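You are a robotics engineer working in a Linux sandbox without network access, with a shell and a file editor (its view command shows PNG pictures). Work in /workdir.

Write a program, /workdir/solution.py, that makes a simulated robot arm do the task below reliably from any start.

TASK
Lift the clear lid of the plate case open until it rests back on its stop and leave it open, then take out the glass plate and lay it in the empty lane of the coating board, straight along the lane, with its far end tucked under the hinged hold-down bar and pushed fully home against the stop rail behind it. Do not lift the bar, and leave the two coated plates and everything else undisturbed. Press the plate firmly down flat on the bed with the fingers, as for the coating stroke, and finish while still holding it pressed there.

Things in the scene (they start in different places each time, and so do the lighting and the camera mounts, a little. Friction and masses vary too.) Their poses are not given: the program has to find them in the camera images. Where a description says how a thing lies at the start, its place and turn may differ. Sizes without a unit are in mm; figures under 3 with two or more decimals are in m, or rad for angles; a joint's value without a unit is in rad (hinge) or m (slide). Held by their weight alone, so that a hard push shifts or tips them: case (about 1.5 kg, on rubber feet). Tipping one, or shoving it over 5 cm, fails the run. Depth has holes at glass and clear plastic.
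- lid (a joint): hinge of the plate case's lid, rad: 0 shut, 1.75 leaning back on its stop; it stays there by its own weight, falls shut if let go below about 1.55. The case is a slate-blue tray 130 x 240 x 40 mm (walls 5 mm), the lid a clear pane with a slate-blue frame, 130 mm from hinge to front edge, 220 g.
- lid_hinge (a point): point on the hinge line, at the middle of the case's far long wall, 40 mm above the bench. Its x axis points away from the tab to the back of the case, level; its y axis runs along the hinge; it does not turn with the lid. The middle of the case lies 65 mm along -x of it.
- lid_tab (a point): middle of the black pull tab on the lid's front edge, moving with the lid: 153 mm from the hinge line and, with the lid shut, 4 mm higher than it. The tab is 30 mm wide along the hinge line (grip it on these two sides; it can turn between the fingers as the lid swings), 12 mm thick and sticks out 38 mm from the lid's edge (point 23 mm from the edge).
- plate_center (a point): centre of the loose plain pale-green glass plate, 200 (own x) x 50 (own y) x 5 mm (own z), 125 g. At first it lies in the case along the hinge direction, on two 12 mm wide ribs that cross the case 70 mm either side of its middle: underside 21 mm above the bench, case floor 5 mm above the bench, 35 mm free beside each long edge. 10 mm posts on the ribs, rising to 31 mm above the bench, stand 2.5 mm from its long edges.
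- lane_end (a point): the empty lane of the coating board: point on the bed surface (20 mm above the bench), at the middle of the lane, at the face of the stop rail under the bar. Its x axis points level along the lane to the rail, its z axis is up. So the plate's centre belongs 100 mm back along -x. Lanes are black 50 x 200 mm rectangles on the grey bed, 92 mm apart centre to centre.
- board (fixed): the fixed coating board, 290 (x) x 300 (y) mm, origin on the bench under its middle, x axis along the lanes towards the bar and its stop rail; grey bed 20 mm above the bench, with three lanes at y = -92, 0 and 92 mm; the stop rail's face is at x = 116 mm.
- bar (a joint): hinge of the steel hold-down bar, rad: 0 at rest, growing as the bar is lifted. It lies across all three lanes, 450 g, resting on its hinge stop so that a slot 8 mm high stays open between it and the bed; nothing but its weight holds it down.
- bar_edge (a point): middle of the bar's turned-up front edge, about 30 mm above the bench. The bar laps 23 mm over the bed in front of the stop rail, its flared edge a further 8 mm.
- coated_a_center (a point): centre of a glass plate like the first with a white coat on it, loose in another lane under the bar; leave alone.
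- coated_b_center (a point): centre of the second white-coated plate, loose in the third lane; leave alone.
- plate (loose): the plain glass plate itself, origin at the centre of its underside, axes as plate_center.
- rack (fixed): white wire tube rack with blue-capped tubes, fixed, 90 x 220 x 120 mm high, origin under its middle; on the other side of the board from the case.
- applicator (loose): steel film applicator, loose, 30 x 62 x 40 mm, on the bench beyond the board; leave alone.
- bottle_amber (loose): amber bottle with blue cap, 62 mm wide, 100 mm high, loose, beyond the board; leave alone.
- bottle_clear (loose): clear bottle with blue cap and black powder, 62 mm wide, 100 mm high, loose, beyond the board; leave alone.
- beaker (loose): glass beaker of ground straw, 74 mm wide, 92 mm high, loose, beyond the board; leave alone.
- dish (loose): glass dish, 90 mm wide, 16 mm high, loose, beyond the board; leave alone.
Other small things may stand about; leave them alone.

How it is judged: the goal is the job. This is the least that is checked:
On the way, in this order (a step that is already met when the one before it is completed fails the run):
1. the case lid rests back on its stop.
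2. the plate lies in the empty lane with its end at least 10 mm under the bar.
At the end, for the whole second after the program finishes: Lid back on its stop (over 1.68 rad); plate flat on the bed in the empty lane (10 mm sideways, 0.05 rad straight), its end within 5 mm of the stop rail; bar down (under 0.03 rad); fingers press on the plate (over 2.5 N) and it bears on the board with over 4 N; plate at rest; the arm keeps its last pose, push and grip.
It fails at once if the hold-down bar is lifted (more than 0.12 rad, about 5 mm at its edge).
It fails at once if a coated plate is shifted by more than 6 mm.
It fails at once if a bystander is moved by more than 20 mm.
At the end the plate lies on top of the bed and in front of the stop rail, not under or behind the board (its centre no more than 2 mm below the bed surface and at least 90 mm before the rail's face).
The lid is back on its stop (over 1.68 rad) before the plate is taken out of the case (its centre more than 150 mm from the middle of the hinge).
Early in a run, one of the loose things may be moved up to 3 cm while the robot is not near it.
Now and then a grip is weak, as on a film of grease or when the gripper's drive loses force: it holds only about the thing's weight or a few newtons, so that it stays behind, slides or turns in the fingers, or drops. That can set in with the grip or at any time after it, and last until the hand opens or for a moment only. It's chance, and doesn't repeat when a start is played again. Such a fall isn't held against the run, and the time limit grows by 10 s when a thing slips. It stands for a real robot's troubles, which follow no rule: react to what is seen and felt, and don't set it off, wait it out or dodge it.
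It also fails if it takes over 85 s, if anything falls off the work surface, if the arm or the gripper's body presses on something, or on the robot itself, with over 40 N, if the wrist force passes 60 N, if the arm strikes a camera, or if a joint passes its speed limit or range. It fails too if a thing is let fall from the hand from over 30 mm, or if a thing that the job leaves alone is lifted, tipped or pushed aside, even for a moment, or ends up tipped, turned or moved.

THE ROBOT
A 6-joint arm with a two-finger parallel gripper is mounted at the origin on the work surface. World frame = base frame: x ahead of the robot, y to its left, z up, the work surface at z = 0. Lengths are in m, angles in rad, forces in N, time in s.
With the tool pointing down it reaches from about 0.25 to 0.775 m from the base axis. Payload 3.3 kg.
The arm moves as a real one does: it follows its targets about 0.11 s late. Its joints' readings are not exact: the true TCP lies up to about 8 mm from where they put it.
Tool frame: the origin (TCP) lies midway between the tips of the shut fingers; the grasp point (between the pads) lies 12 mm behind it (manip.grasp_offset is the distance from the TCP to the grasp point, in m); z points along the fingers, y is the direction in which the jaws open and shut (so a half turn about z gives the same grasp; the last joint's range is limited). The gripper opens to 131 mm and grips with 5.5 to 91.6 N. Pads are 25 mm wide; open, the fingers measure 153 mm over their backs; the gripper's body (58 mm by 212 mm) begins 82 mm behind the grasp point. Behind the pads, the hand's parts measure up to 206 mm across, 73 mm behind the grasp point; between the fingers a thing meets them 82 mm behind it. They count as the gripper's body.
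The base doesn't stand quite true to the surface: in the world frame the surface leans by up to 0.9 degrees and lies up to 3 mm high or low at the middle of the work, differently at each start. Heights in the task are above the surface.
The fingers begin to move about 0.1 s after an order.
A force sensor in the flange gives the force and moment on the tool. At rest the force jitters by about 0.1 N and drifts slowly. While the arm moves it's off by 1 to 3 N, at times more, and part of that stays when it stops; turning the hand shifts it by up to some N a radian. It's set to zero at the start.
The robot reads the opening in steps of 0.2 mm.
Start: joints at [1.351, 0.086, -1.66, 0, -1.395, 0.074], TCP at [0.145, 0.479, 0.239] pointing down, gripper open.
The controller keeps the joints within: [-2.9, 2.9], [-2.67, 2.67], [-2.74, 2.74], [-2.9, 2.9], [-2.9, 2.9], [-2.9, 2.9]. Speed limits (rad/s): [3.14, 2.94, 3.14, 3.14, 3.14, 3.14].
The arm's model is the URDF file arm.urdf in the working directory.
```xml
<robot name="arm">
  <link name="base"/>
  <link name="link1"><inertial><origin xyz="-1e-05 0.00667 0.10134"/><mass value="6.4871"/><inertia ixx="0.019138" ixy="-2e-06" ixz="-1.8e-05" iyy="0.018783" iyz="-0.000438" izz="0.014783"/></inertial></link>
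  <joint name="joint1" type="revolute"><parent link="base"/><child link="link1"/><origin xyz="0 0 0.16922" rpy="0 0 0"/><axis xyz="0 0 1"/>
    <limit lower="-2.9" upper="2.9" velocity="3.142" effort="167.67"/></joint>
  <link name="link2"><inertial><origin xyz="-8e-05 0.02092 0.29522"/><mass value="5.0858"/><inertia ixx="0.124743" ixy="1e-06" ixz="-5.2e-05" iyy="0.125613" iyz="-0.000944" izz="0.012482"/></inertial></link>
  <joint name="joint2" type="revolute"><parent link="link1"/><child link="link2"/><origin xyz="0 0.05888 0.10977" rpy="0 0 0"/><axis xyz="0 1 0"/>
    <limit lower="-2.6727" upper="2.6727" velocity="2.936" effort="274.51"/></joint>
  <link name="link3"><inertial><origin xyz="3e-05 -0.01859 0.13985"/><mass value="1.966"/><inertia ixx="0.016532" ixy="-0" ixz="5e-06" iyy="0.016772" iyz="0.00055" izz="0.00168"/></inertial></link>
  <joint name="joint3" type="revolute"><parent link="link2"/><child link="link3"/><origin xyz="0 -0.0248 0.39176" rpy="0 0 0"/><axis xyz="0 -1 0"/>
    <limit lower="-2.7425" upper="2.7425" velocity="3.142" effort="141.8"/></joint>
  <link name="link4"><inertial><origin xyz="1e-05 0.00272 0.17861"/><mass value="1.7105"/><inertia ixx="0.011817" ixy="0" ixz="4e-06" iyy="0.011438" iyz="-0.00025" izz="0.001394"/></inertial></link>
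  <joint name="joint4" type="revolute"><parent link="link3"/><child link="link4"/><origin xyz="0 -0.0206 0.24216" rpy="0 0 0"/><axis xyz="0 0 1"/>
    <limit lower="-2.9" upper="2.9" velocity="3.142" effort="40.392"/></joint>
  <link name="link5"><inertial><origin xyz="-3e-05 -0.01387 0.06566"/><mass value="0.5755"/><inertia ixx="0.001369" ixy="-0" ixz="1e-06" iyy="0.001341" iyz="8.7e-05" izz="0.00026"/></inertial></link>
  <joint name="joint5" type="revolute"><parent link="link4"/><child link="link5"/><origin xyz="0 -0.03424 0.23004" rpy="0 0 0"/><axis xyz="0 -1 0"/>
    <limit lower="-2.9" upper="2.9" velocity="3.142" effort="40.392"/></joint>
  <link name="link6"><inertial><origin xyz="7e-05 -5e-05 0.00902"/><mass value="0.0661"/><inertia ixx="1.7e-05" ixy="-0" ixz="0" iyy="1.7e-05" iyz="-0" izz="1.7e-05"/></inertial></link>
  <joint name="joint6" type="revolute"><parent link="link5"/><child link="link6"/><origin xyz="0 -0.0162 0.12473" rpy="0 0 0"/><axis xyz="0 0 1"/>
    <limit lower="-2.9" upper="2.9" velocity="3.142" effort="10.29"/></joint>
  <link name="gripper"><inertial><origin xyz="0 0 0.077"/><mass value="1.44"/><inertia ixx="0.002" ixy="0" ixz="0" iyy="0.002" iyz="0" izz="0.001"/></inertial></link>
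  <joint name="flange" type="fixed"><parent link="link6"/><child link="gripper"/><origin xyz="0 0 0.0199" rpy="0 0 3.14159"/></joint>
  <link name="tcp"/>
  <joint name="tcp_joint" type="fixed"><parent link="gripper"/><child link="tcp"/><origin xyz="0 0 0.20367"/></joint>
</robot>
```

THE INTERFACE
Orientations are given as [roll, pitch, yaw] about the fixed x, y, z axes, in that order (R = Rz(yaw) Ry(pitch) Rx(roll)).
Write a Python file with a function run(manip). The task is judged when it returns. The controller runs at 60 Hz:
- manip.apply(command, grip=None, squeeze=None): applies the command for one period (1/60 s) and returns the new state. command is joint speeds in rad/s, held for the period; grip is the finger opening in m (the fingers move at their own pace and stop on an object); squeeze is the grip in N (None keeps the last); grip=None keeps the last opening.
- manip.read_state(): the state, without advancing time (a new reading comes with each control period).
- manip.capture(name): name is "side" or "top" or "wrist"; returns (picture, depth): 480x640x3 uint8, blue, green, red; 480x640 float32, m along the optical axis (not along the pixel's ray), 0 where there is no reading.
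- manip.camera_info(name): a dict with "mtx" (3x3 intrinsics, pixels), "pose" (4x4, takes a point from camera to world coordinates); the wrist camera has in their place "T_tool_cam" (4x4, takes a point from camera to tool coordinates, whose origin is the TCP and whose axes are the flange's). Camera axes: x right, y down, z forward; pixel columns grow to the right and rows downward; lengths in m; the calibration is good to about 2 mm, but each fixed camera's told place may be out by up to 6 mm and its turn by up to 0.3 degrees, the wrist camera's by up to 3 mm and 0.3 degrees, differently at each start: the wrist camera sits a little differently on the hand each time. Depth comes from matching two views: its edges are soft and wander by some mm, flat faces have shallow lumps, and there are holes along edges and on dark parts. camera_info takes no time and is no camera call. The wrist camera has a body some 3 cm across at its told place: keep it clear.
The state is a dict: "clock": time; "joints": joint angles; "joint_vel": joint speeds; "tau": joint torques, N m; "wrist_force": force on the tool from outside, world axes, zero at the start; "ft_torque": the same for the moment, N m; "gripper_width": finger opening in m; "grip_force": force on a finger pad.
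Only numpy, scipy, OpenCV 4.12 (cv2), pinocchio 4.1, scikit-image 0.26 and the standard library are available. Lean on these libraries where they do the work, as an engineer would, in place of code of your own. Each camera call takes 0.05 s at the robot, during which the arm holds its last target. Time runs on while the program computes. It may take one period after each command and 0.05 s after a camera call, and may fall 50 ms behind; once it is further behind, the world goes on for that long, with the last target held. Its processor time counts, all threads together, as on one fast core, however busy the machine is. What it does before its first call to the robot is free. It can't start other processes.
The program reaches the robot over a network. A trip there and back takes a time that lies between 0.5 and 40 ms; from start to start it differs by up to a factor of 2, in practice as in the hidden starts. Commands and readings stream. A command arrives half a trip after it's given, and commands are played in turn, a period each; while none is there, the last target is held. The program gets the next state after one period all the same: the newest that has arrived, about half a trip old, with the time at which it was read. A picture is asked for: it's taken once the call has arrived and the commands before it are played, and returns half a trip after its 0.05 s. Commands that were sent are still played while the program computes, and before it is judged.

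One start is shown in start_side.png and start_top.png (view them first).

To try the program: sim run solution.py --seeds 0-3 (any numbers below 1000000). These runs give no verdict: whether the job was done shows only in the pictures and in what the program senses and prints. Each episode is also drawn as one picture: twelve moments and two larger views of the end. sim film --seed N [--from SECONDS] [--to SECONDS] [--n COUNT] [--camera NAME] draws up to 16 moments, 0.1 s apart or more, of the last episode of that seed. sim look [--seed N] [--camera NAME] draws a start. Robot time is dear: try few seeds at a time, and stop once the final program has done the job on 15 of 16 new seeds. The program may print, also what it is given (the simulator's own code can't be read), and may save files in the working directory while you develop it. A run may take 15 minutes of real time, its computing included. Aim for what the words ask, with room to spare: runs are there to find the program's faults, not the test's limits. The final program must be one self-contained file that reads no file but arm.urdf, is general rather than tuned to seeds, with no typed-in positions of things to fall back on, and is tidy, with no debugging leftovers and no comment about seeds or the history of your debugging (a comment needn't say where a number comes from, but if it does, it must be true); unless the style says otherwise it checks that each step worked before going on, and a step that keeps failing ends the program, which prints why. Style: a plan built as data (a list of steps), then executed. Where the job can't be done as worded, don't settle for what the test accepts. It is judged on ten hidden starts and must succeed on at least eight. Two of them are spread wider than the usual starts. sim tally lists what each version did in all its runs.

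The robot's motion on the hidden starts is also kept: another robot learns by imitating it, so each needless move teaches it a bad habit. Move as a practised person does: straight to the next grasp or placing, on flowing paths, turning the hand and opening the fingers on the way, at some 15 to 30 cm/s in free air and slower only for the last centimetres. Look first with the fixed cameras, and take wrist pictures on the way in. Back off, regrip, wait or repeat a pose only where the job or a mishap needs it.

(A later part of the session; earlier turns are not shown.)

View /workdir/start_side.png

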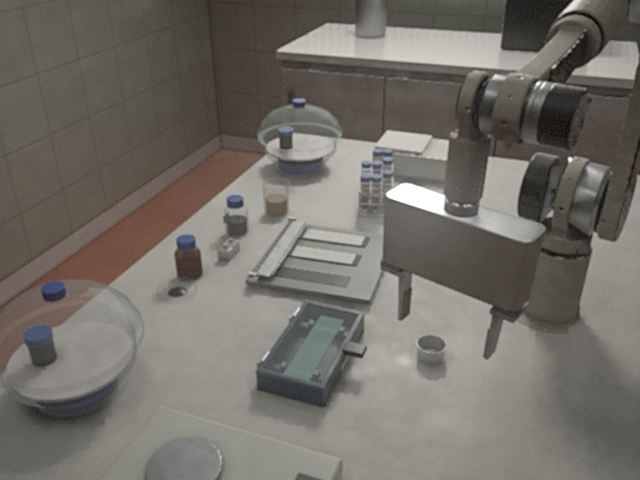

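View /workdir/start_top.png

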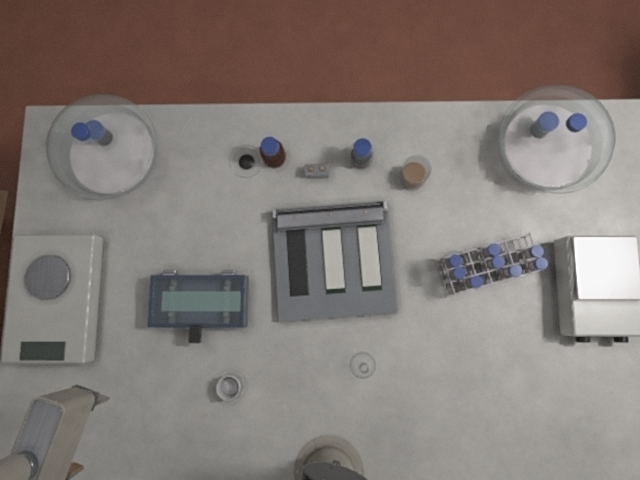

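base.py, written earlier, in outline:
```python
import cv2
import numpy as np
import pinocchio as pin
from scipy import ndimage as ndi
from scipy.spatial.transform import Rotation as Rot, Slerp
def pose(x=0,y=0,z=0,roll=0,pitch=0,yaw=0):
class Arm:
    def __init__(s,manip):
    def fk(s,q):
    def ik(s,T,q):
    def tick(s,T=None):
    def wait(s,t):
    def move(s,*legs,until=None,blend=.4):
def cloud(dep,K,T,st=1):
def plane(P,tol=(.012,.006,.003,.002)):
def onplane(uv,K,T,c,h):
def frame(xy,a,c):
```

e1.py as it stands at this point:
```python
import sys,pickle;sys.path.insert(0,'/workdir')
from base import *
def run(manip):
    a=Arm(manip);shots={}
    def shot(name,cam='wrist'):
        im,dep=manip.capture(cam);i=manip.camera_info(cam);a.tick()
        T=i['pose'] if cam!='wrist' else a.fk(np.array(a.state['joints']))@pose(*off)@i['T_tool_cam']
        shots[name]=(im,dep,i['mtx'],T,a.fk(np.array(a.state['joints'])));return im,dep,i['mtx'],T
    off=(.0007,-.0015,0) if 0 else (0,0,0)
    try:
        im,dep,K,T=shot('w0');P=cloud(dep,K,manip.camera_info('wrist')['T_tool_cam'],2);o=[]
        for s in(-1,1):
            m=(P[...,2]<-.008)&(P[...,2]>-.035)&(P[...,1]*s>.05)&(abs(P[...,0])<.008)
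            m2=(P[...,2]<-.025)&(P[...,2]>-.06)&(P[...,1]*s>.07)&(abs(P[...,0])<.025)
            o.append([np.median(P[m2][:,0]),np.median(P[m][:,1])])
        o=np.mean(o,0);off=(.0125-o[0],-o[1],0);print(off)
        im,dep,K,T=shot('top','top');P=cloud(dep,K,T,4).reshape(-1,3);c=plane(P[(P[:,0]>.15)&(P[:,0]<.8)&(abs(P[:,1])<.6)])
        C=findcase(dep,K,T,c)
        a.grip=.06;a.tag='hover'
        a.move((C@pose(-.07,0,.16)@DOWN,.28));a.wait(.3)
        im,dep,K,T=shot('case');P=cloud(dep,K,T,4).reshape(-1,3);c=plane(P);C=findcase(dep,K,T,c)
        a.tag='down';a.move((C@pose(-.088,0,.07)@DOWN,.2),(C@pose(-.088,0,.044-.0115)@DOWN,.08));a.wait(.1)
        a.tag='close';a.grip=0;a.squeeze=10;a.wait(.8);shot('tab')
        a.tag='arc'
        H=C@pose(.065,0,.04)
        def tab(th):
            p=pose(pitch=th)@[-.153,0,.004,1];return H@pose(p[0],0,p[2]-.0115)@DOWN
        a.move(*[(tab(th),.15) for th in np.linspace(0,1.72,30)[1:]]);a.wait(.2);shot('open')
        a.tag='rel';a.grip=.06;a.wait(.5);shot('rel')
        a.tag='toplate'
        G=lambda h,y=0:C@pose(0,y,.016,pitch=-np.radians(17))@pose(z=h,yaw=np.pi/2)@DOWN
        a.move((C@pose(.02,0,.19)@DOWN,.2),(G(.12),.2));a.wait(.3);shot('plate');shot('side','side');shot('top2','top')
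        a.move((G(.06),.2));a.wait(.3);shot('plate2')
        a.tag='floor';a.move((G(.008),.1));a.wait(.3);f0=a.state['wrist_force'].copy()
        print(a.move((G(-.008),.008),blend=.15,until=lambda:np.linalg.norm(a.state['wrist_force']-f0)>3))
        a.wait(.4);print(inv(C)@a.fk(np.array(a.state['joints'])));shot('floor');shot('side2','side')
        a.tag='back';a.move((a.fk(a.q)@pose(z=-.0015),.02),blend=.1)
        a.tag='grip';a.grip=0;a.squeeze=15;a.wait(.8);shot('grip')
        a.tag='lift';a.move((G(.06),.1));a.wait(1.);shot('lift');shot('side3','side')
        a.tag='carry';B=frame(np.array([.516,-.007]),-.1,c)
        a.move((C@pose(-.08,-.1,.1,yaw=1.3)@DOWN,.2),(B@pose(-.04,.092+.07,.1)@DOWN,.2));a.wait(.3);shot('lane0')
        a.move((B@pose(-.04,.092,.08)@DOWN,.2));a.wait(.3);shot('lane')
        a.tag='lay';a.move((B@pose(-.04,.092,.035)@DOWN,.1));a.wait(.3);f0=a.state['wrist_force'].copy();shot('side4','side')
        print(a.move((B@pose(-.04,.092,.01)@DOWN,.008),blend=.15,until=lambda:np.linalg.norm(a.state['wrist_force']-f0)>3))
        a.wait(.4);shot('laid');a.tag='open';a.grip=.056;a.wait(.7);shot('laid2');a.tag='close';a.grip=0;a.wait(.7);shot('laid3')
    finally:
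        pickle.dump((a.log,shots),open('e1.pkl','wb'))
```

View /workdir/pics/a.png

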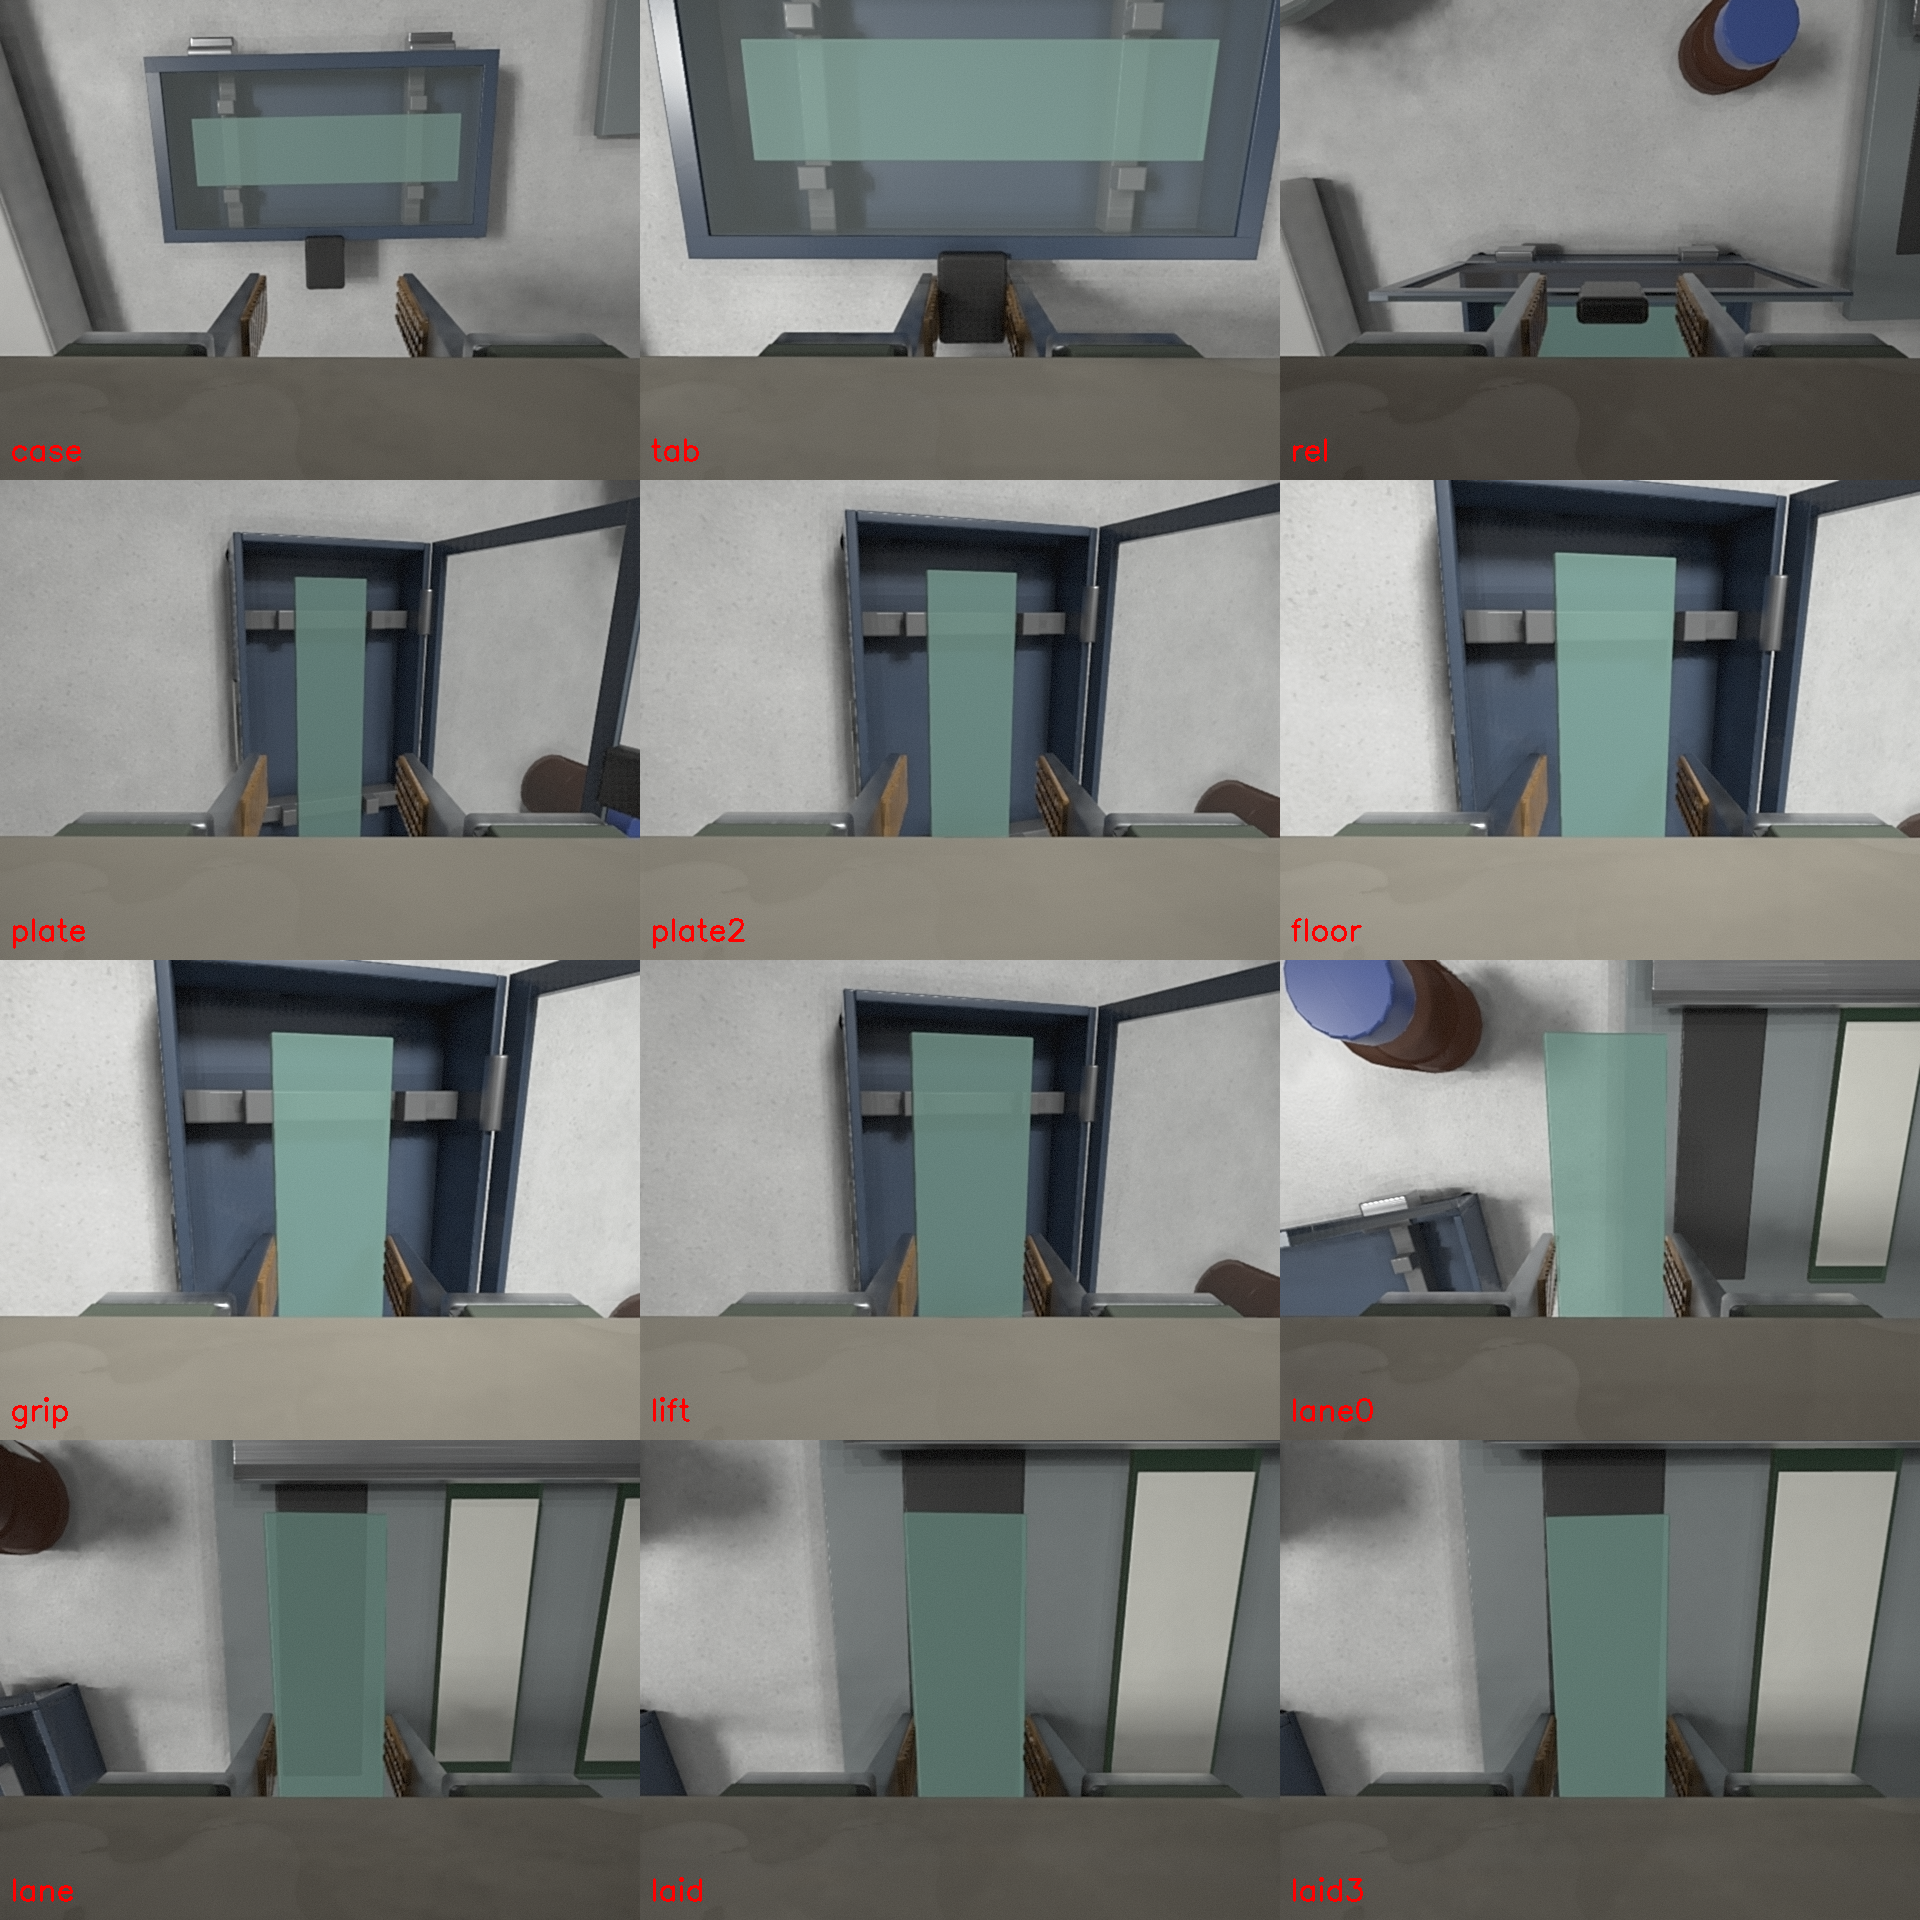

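```bash
cd /workdir; cat > t4.py <<'E'
import pickle,cv2,numpy as np
from base import *
log,shots=pickle.load(open('e1.pkl','rb'))
ims=[]
for n in ['case','plate','lane','laid3']:
    im,dep,K,T,_=shots[n];P=cloud(dep,K,T)
    h=cv2.applyColorMap(np.clip((P[...,2]+.01)/.07*255,0,255).astype('u1'),cv2.COLORMAP_JET);h[dep==0]=0
    f=cv2.GaussianBlur(im.astype('f4'),(0,0),.8);g=(f[...,1]-(.6*f[...,2]+.4*f[...,0]))/(f.mean(2)+10)
    o=im.copy();o[(dep==0)]//=2
    ims.append(np.hstack([h,cv2.cvtColor(np.clip(g*600+60,0,255).astype('u1'),8),o]))
    print(n,im[150,330],g[150,330])
cv2.imwrite('pics/a.png',np.vstack(ims))
im,dep,K,T,_=shots['lane0'];B=frame(np.array([.516,-.007]),-.1,[-.0014,.0105,-.0028])
def rect(im,K,T,z):
    x,y=np.meshgrid(.16-np.arange(640)*.0005,.16-np.arange(640)*.0005,indexing='ij')
    p=np.stack([x,y,0*x+z,0*x+1],-1)@(inv(T)@B).T;uv=(p[...,:2]/p[...,2:3]*K[0,0]+K[:2,2]).astype('f4')
    return cv2.remap(im,uv[...,0],uv[...,1],1)
cv2.imwrite('pics/b.png',np.hstack([rect(shots[n][0],*shots[n][2:4],z) for n,z in(('lane0',.02),('lane0',.025),('lane',.025))]))
E
python t4.py
```

View /workdir/pics/a.png

View /workdir/pics/b.png

```text
case [126 131 107] 0.12272922
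plate [112 120  93] 0.16108622
lane [ 99 106  83] 0.15840377
laid3 [110 118  92] 0.15871003
```

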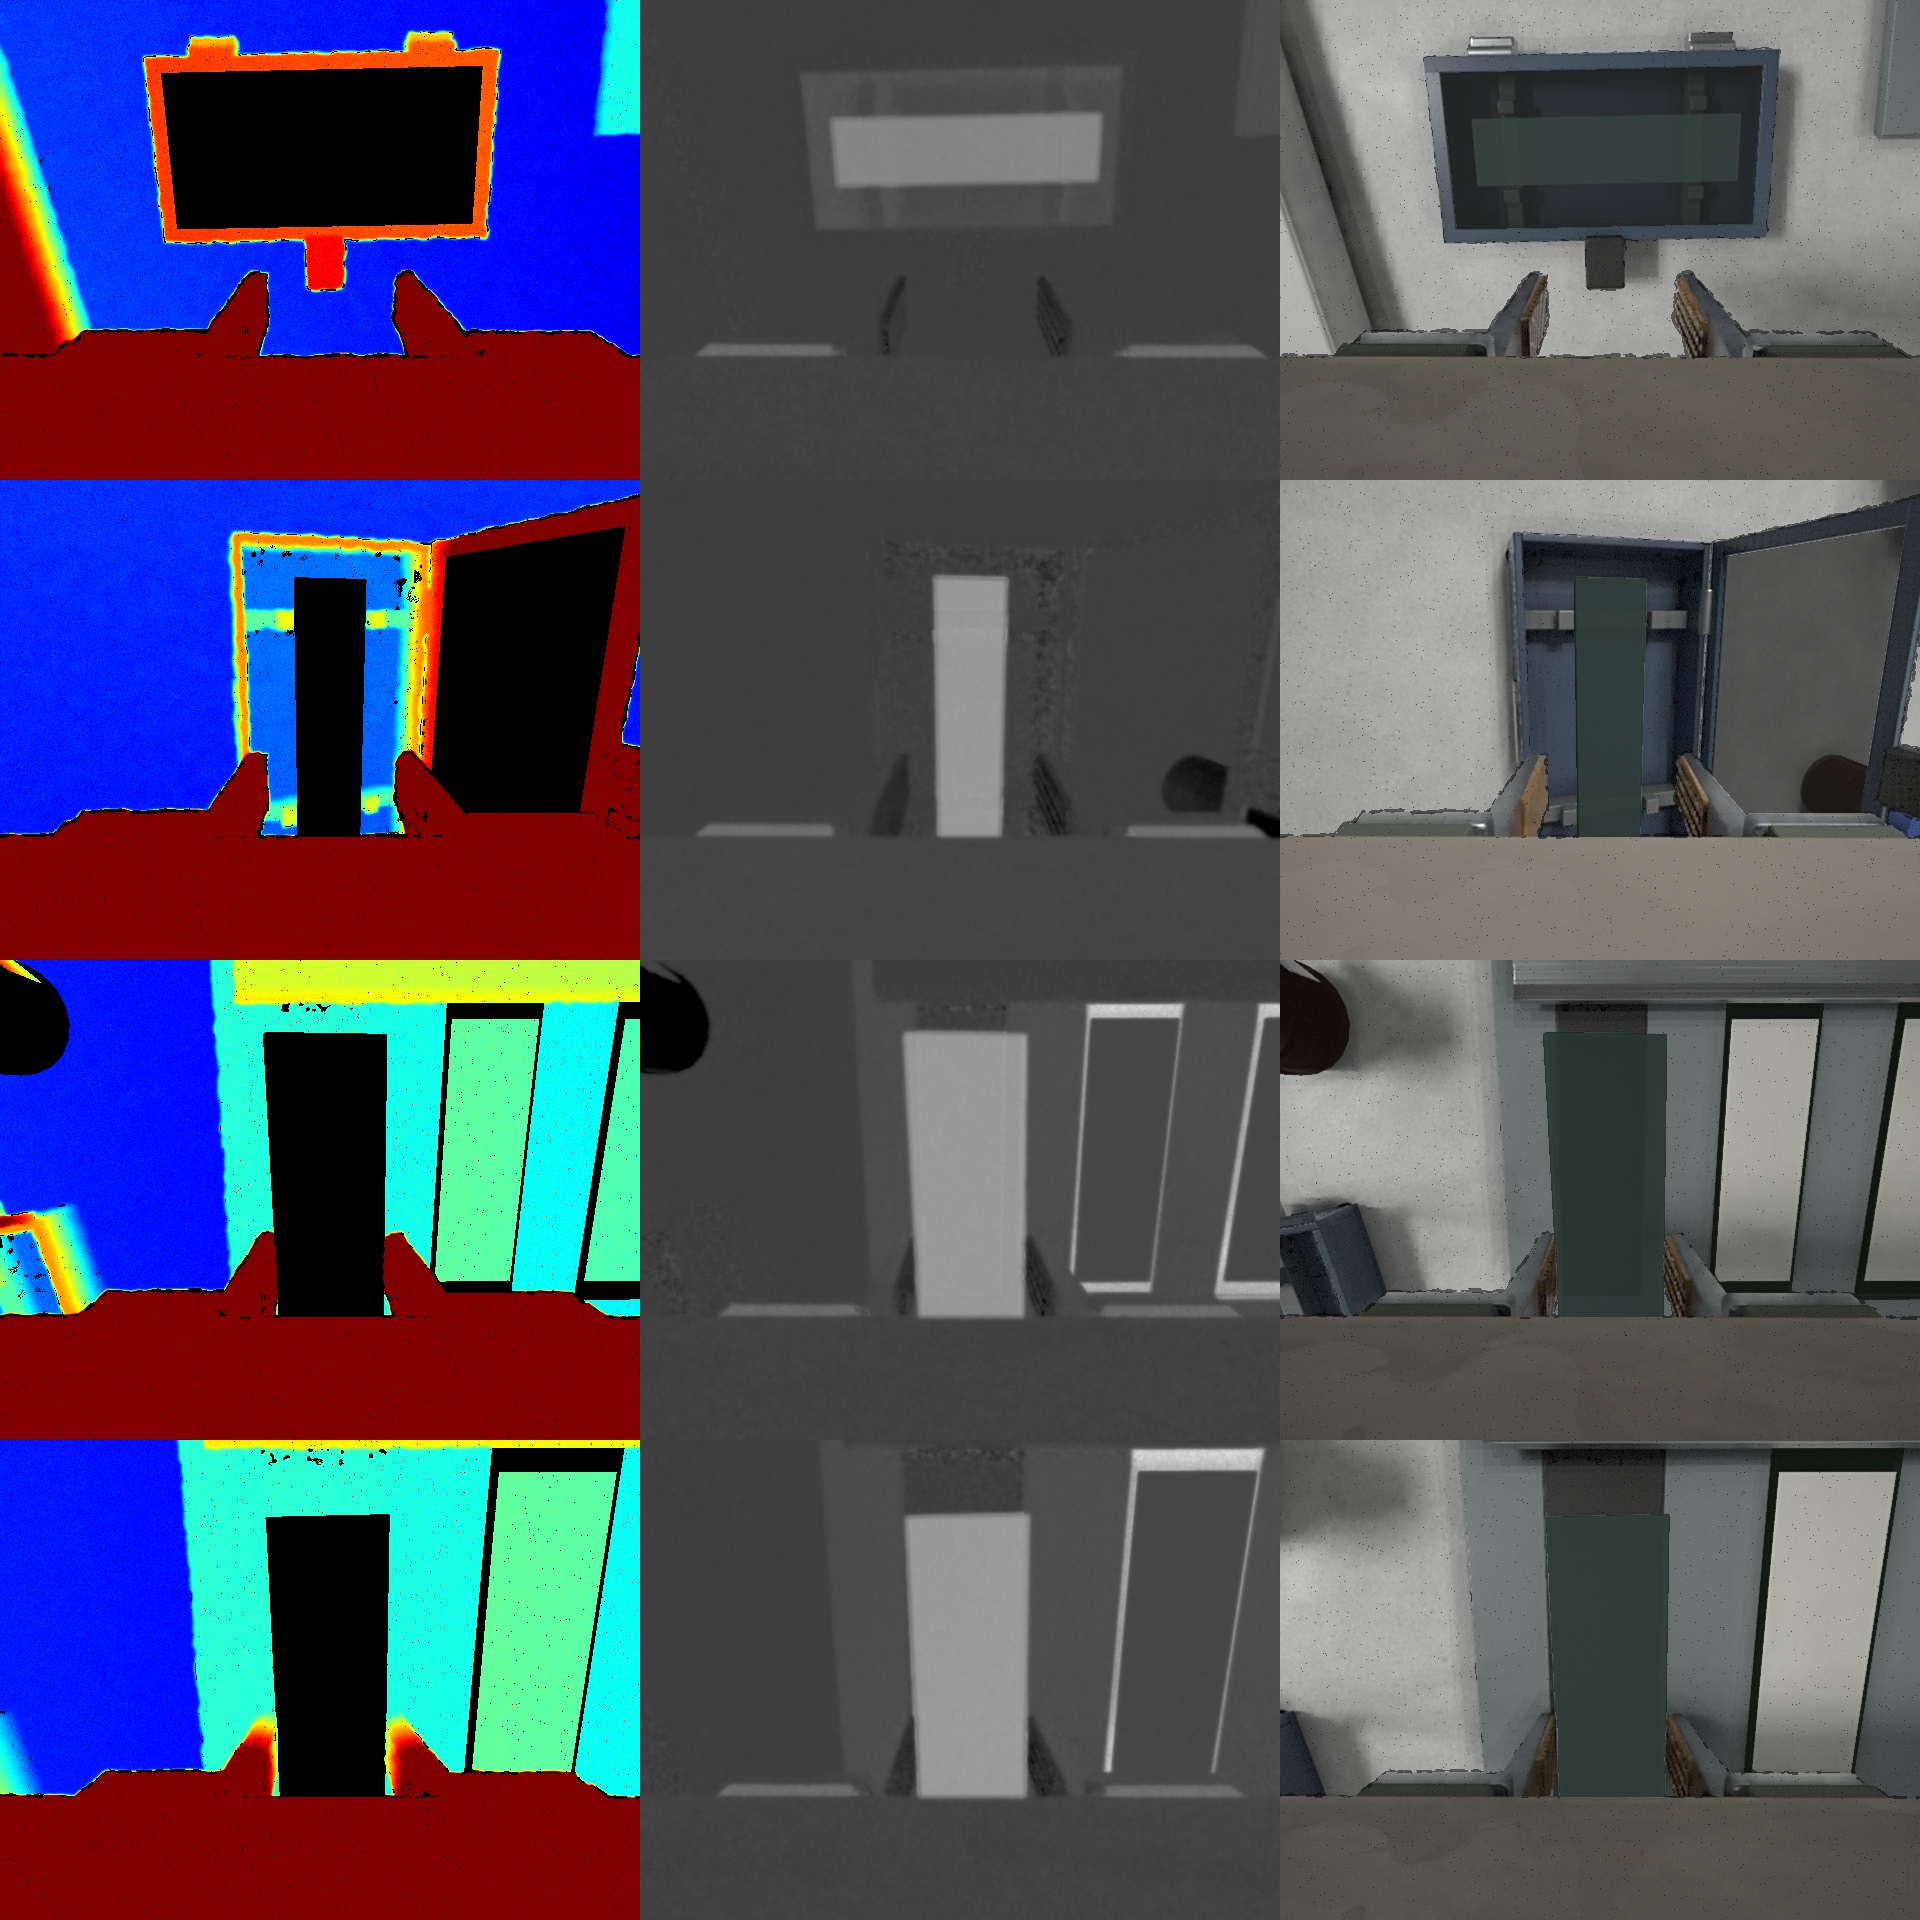

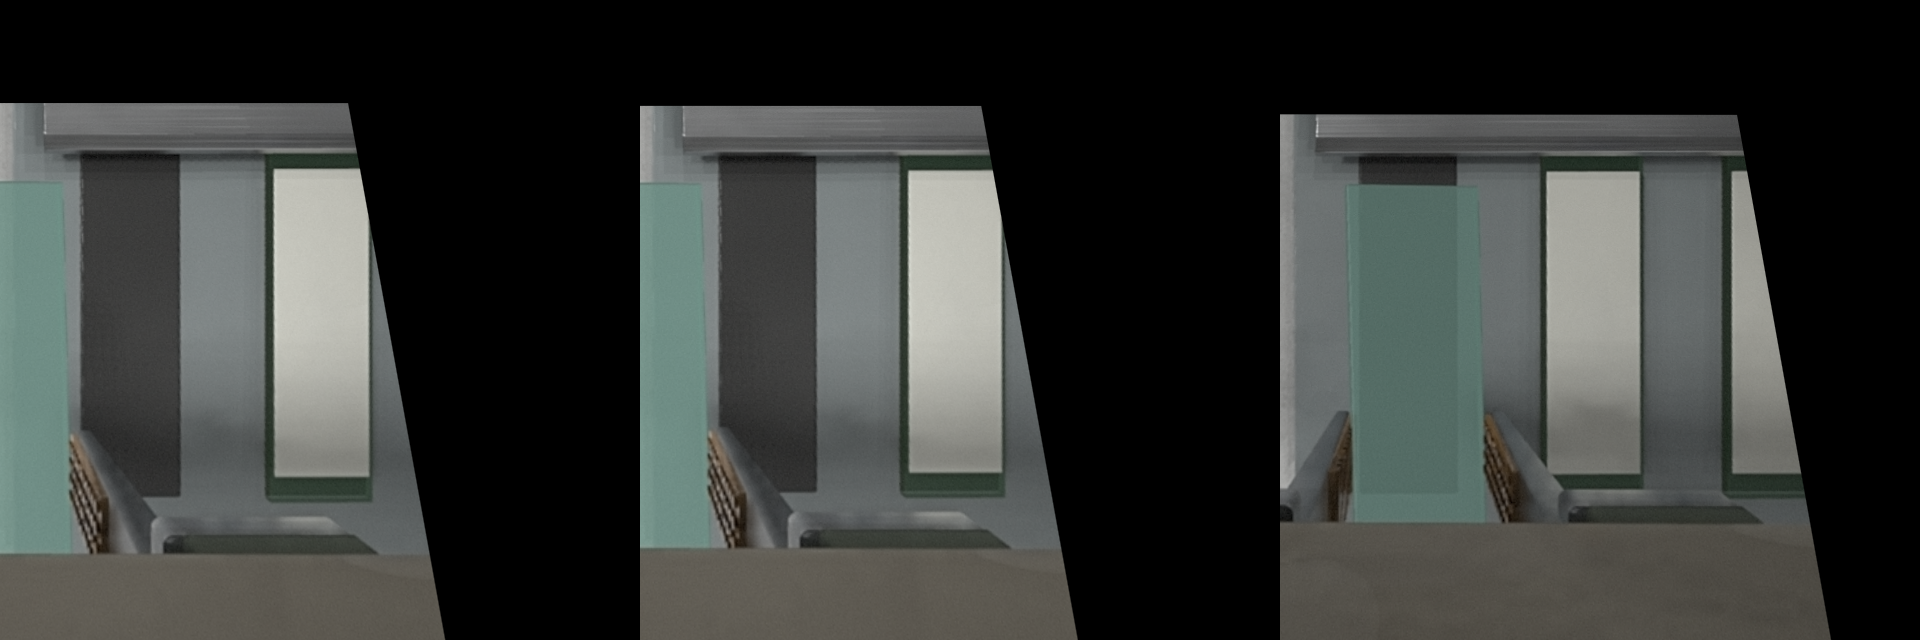

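```bash
cd /workdir; python - <<'E'
s=open('e1.py').read()
a=s.index("        a.grip=.06;a.tag='hover'");b=s.index("    finally:")
s=s[:a]+'''        a.grip=.056;a.tag='hover'
        a.move((C@pose(-.06,.06,.19)@DOWN,.28))
        def fly(name):
            s0=a.state;im,dep=manip.capture('wrist');s1=manip.read_state();a.tick();s2=a.state
            flys.append((name,im,dep,s0,s1,s2,pose(*off)@manip.camera_info('wrist')['T_tool_cam']))
        n=[0]
        def u():
            n[0]+=1
            if n[0]==30: fly('m')
        a.tag='fly';a.move((C@pose(-.06,-.06,.19)@DOWN,.15),until=u);n[0]=0
        a.move((C@pose(-.06,0,.16)@DOWN,.1),until=u);a.wait(.4);fly('s')
        im,dep,K,T=shot('case');P=cloud(dep,K,T,4).reshape(-1,3);c=plane(P);C=findcase(dep,K,T,c);shots['C']=C,c
        a.tag='down';a.move((C@pose(-.088,0,.07)@DOWN,.2),(C@pose(-.088,0,.044-.0115)@DOWN,.08));a.wait(.1)
        a.tag='close';a.grip=0;a.squeeze=7;a.wait(.4)
        a.tag='arc'
        H=C@pose(.065,0,.04)
        def tab(th):
            p=pose(pitch=th)@[-.153,0,.004,1];return H@pose(p[0],0,p[2]-.0115)@DOWN
        a.move(*[(tab(th),.18) for th in np.linspace(0,1.72,30)[1:]]);a.wait(.1)
        a.tag='rel';a.grip=.056;a.wait(.3)
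        G=lambda h,x=0:C@pose(x,0,.04,pitch=-np.radians(15))@pose(z=h,yaw=-np.pi/2)@DOWN
        a.tag='go';a.move((C@pose(.06,0,.19)@DOWN,.2),(G(.14),.2));a.wait(.3);shot('plate');a.grip=.01
        a.move((G(0,-.005),.15));a.wait(.3);f0=a.state['wrist_force'].copy();a.tag='probe'
        print(a.move((G(0,.035),.008),blend=.15,until=lambda:np.linalg.norm(a.state['wrist_force']-f0)>2.5))
        print(inv(C)@a.fk(np.array(a.state['joints'])));a.wait(.2);shot('probe')
'''+s[b:].replace("shots)","shots,flys)").replace('e1.pkl','e2.pkl')
s=s.replace("shots={}","shots={};flys=[]")
open('e2.py','w').write(s)
E
sim run e2.py --seeds 3; cat > t5.py <<'E'
import pickle
from base import *
np.set_printoptions(precision=1,suppress=True,linewidth=170)
log,shots,flys=pickle.load(open('e2.pkl','rb'))
class M: read_state=lambda s:log[0][1]
a=Arm(M());K=shots['case'][2];C,c=shots['C']
import io,contextlib
for n,im,dep,s0,s1,s2,Tc in flys:
    print(n,s0['clock'],s1['clock'],s2['clock'])
    for s in(s0,s1,s2):
        T=a.fk(s['joints'])@Tc;cc=plane(cloud(dep,K,T,4).reshape(-1,3))
        with contextlib.redirect_stdout(io.StringIO()): F=findcase(dep,K,T,cc)
        print('   ',(inv(C)@F)[:3,3]*1000)
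cv2.imwrite('pics/a.png',np.hstack([flys[0][1],shots['plate'][0],shots['probe'][0]]))
for i,(tag,s,q,Tc,Tm) in enumerate(log):
    if tag=='fly' and 1 and i%2==0 and s['clock']<flys[0][3]['clock']+.5 or tag in('arc','probe') and i%8==0: print(tag,round(s['clock'],3),(inv(C)@Tm)[:3,3]*1000,(Tc-Tm)[:3,3]*1000,s['wrist_force'],round(s['gripper_width']*1000,1),round(s['grip_force'],1))
im,dep,K,T,_=shots['plate'];P=cloud(dep,K,inv(C@pose(.065,0,.04,pitch=1.75))@T)[dep>0]
for lo in np.arange(-.13,0,.02):
    m=(P[:,0]>lo)&(P[:,0]<lo+.02)&(abs(P[:,2])<.02)&(abs(P[:,1])>.111)&(abs(P[:,1])<.119)
    if m.any():print(round(lo,2),m.sum(),np.percentile(P[m,2],[10,50,90])*1000)
im,dep,K,T,_=shots['case'];P=cloud(dep,K,inv(C)@T)[dep>0]
print('frame top',np.median(P[(abs(P[:,0])<.05)&(abs(abs(P[:,1])-.115)<.003),2]),'tab',np.median(P[(abs(P[:,0]+.088)<.01)&(abs(P[:,1])<.01),2]))
E
python t5.py
```

View /workdir/pics/a.png

```text
seed 3: ran (17.69 s)
  peaks (forces smoothed over 0.04 s; joint_speed as a share of its limit): {'wrist_N': 6.85, 'joint_speed': 0.37}
  printed:
    (np.float64(-0.0008172172801607699), np.float64(-0.00029911605105718136), 0)
    case ((0.4524427056312561, -0.3415619730949402), (0.21956245601177216, 0.10968082398176193), 79.54534912109375) -0.18246807998343328 [ 0.01223882 -0.00043569 -0.00698401]
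    case ((0.45705434679985046, -0.32980114221572876), (0.21806585788726807, 0.10903041809797287), 80.65361785888672) -0.16312514151202429 [ 0.01553475  0.01090799 -0.00812394]
    True
    [[-6.66857954e-06 -9.65805832e-01  2.59266457e-01  8.55201509e-03]
     [-9.99999939e-01 -8.39842771e-05 -3.38574780e-04 -1.74466892e-04]
     [ 3.48771803e-04 -2.59266443e-01 -9.65805772e-01  4.03961428e-02]
     [ 0.00000000e+00  0.00000000e+00  0.00000000e+00  1.00000000e+00]]
seed 3 drawn, picture: /workdir/pics/film_32_3.png
1 run
m 3.8833 3.9333 3.95
    [ 0.4  0.5 -0.3]
    [ 0.4 -7.4 -0.4]
    [ 0.4 -9.7 -0.5]
m 5.1667 5.225 5.2417
    [-0.3 -0.1  0.3]
    [-0.1  5.5 -2.1]
    [-0.1  6.8 -2.6]
s 6.225 6.275 6.2917
    [0.1 0.1 0. ]
    [-0. -0.  0.]
    [-0.  -0.1  0. ]
fly 3.417 [-62.6  51.8 193.7] [ 1.3 -1.  -0.8] [ 0.1 -2.  -0.5] 55.9 0.0
fly 3.45 [-62.4  51.8 193.7] [ 1.1 -1.  -0.8] [-0.2 -2.  -0.4] 55.9 0.0
fly 3.483 [-62.3  51.8 193.8] [ 0.9 -1.5 -0.9] [ 0.2 -1.6 -0.5] 55.9 0.0
fly 3.517 [-62.2  51.8 193.8] [ 0.6 -2.3 -0.9] [-0.  -1.4 -0.4] 55.9 0.0
fly 3.55 [-62.   51.6 194. ] [ 0.2 -3.6 -1.1] [-0.2 -1.   0.1] 55.9 0.0
fly 3.583 [-61.8  51.1 194.2] [-0.3 -5.4 -1.3] [-0.4 -0.7 -0.5] 55.9 0.0
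fly 3.617 [-61.7  50.1 194.3] [-0.9 -7.4 -1.4] [ 0.1 -0.7 -0.8] 55.9 0.0
fly 3.65 [-61.5  48.5 194.5] [-1.4 -9.5 -1.6] [ 0.3 -1.   0. ] 55.9 0.0
fly 3.683 [-61.3  46.2 194.5] [ -2.  -11.5  -1.6] [ 0.7 -0.7  0. ] 55.9 0.0
fly 3.717 [-61.2  43.1 194.5] [ -2.5 -13.1  -1.6] [ 0.4 -0.6 -0. ] 55.9 0.0
fly 3.75 [-61.1  39.2 194.5] [ -2.9 -14.1  -1.5] [ 0.1 -0.2 -0.3] 55.9 0.0
fly 3.783 [-61.   34.8 194.4] [ -3.2 -14.7  -1.4] [ 0.5 -1.2  0.3] 55.9 0.0
fly 3.817 [-60.9  30.  194.3] [ -3.4 -14.8  -1.3] [ 1.1 -1.   0.2] 55.9 0.0
fly 3.85 [-60.9  24.8 194.2] [ -3.5 -14.6  -1.1] [-0.2 -1.7 -0.4] 55.9 0.0
fly 3.883 [-60.8  19.6 194.1] [ -3.6 -14.4  -0.9] [ 0.2 -1.2 -0.1] 55.9 0.0
fly 3.967 [-60.7   7.7 193.7] [-2.2 -5.1 -0.4] [-0.2 -3.3 -0.1] 55.9 0.0
fly 4.0 [-60.7   4.8 193.5] [-2.7 -7.2 -0.2] [ 0.6 -2.3 -0.1] 55.9 0.0
fly 4.033 [-60.8   2.4 193.4] [-3.1 -9.7  0. ] [ 0.3 -1.3 -0.4] 55.9 0.0
fly 4.067 [-61.   -0.5 193.4] [ -3.4 -11.8   0.1] [ 0.6 -1.  -0.4] 55.9 0.0
fly 4.1 [-61.2  -4.  193.6] [ -3.4 -13.3  -0.1] [ 0.3 -0.6 -0.2] 55.9 0.0
fly 4.133 [-61.5  -8.2 193.9] [ -3.4 -14.1  -0.3] [ 0.5 -0.9 -0.7] 55.9 0.0
fly 4.167 [-61.6 -12.9 194.1] [ -3.5 -14.4  -0.6] [ 0.4 -0.9 -0.3] 55.9 0.0
fly 4.2 [-61.6 -17.9 194.4] [ -3.5 -14.4  -0.7] [ 1.1 -1.3 -0.2] 55.9 0.0
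fly 4.233 [-61.7 -23.  194.5] [ -3.6 -14.3  -0.8] [ 0.7 -1.3 -0.4] 55.9 0.0
fly 4.267 [-61.8 -28.1 194.6] [ -3.5 -14.2  -0.8] [ 1.  -1.4 -0.5] 55.9 0.0
fly 4.3 [-61.9 -33.2 194.6] [ -3.5 -14.1  -0.7] [ 0.6 -1.5  0.1] 55.9 0.0
fly 4.333 [-62.1 -38.2 194.5] [ -3.3 -13.8  -0.6] [-0.3 -2.6 -0.8] 55.9 0.0
fly 4.367 [-62.3 -43.2 194.5] [ -3.1 -13.2  -0.5] [ 0.1 -2.1 -0.1] 55.9 0.0
arc 8.325 [-87.7  -0.2  32.8] [-0.3  0.2  0.4] [-0.8 -1.5  0.2] 29.9 7.0
arc 8.458 [-87.7  -0.2  33. ] [ 0.5 -0.   9.5] [ 1.5 -3.2 -2.7] 29.9 7.0
arc 8.592 [-89.    0.9  43.2] [ 5.1 -2.1 20.4] [ 2.7 -3.1 -4.3] 29.9 7.0
arc 8.725 [-85.3   0.2  66.2] [ 8.8 -1.9 20.2] [ 0.6  2.2 -3.1] 29.9 7.0
arc 8.858 [-77.2  -0.1  89. ] [11.5 -2.  18.7] [-1.   2.4 -2.4] 30.1 7.0
arc 8.992 [-65.7  -0.1 110.1] [14.  -2.4 17. ] [-0.6  2.8 -2.2] 30.1 7.0
arc 9.125 [-49.5  -0.7 131.8] [14.7 -1.9 12.3] [ 1.6  1.6 -3.4] 30.1 7.0
arc 9.258 [-31.9  -0.7 148.9] [16.4 -2.1  9.4] [-0.6  1.1 -2.4] 29.9 7.0
arc 9.392 [-12.4  -0.8 162.4] [18.1 -2.2  6.9] [-1.6  0.2 -1.3] 29.9 7.0
arc 9.525 [  9.3  -1.  172.8] [19.2 -2.2  3.9] [-1.6  0.1  0.6] 29.9 7.0
arc 9.658 [ 32.4  -1.1 179.9] [19.7 -2.1  0.7] [-1.6  0.1  1.8] 29.9 7.0
arc 9.792 [ 56.3  -1.3 183.3] [19.  -1.7 -2.4] [-1.3  0.7  2.8] 29.9 7.0
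arc 9.925 [ 78.4  -1.6 183.2] [11.1 -0.2 -3.5] [ 1.4 -0.2  4.7] 29.9 7.0
arc 10.058 [ 90.2  -1.7 181.7] [ 1.8  1.4 -2.5] [ 1.4 -0.2  6.2] 29.9 7.0
arc 10.192 [ 91.4  -1.7 181.5] [ 0.6  1.6 -2.3] [ 0.5 -1.   4.4] 29.9 7.0
probe 14.375 [-5.4  0.1 39.6] [ 0.6 -0.2  0.4] [-1.9 -1.8 -0.4] 10.1 0.0
probe 14.508 [-5.3  0.4 39.6] [ 1.4 -0.6  0.4] [-1.9 -1.7 -0.6] 10.1 0.0
probe 14.642 [-4.2  0.5 40.2] [ 1.4 -0.7 -0.2] [-2.4 -2.2 -0.8] 10.1 0.0
probe 14.775 [-1.9 -0.  41.2] [ 0.3 -0.  -1.2] [-1.8 -2.1 -0.4] 10.1 0.0
probe 14.908 [-0.7 -0.  40.8] [ 0.1  0.  -0.8] [-2.1 -2.  -0.5] 10.1 0.0
probe 15.042 [ 0.5 -0.  40.6] [-0.   0.  -0.6] [-2.3 -2.4 -0.5] 10.1 0.0
probe 15.175 [ 1.7 -0.2 40.6] [-0.1  0.2 -0.6] [-1.7 -2.1 -0.4] 10.1 0.0
probe 15.308 [ 2.8 -0.5 40.6] [-0.1  0.5 -0.6] [-2.1 -1.9 -0.7] 10.1 0.0
probe 15.442 [ 3.9 -0.6 40.6] [-0.1  0.6 -0.6] [-1.9 -2.7 -0.7] 10.1 0.0
probe 15.575 [ 4.6 -0.4 40.5] [ 0.2  0.4 -0.5] [-1.7 -2.3 -0.9] 10.1 0.0
probe 15.708 [ 5.5 -0.3 40.5] [ 0.3  0.3 -0.5] [-1.4 -2.2 -0.6] 10.1 0.0
probe 15.842 [ 6.5 -0.3 40.5] [ 0.4  0.2 -0.5] [-1.6 -2.2 -0.5] 10.1 0.0
probe 15.975 [ 7.5 -0.2 40.5] [ 0.4  0.2 -0.5] [-1.5 -2.3 -0.5] 10.1 0.0
probe 16.108 [ 8.5 -0.2 40.4] [ 0.5  0.1 -0.4] [-4.  -2.  -0.6] 10.1 0.0
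probe 16.242 [ 8.9 -0.2 40.3] [ 0.3  0.1 -0.2] [-6.1 -0.9  1.4] 10.1 0.0
-0.13 571 [-2.6 -1.6 -0.5]
-0.11 460 [-2.  -1.1 -0.3]
-0.09 349 [-1.8 -0.9 -0.1]
-0.07 301 [-1.4 -0.6  0.2]
-0.05 229 [-1.4 -0.7  0.2]
-0.03 218 [-1.5 -0.7  0.1]
-0.01 296 [-15.6  -4.7   2. ]
frame top 0.045629592272511676 tab 0.050704127599069004
```

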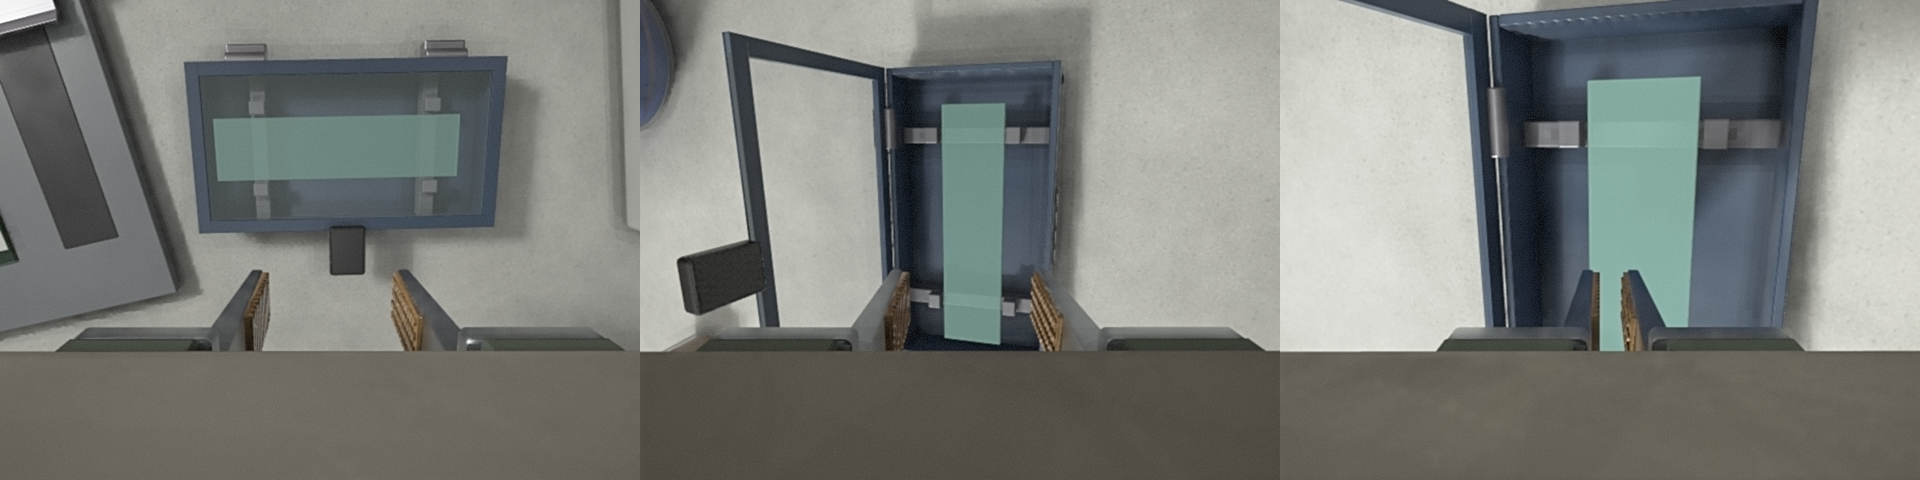

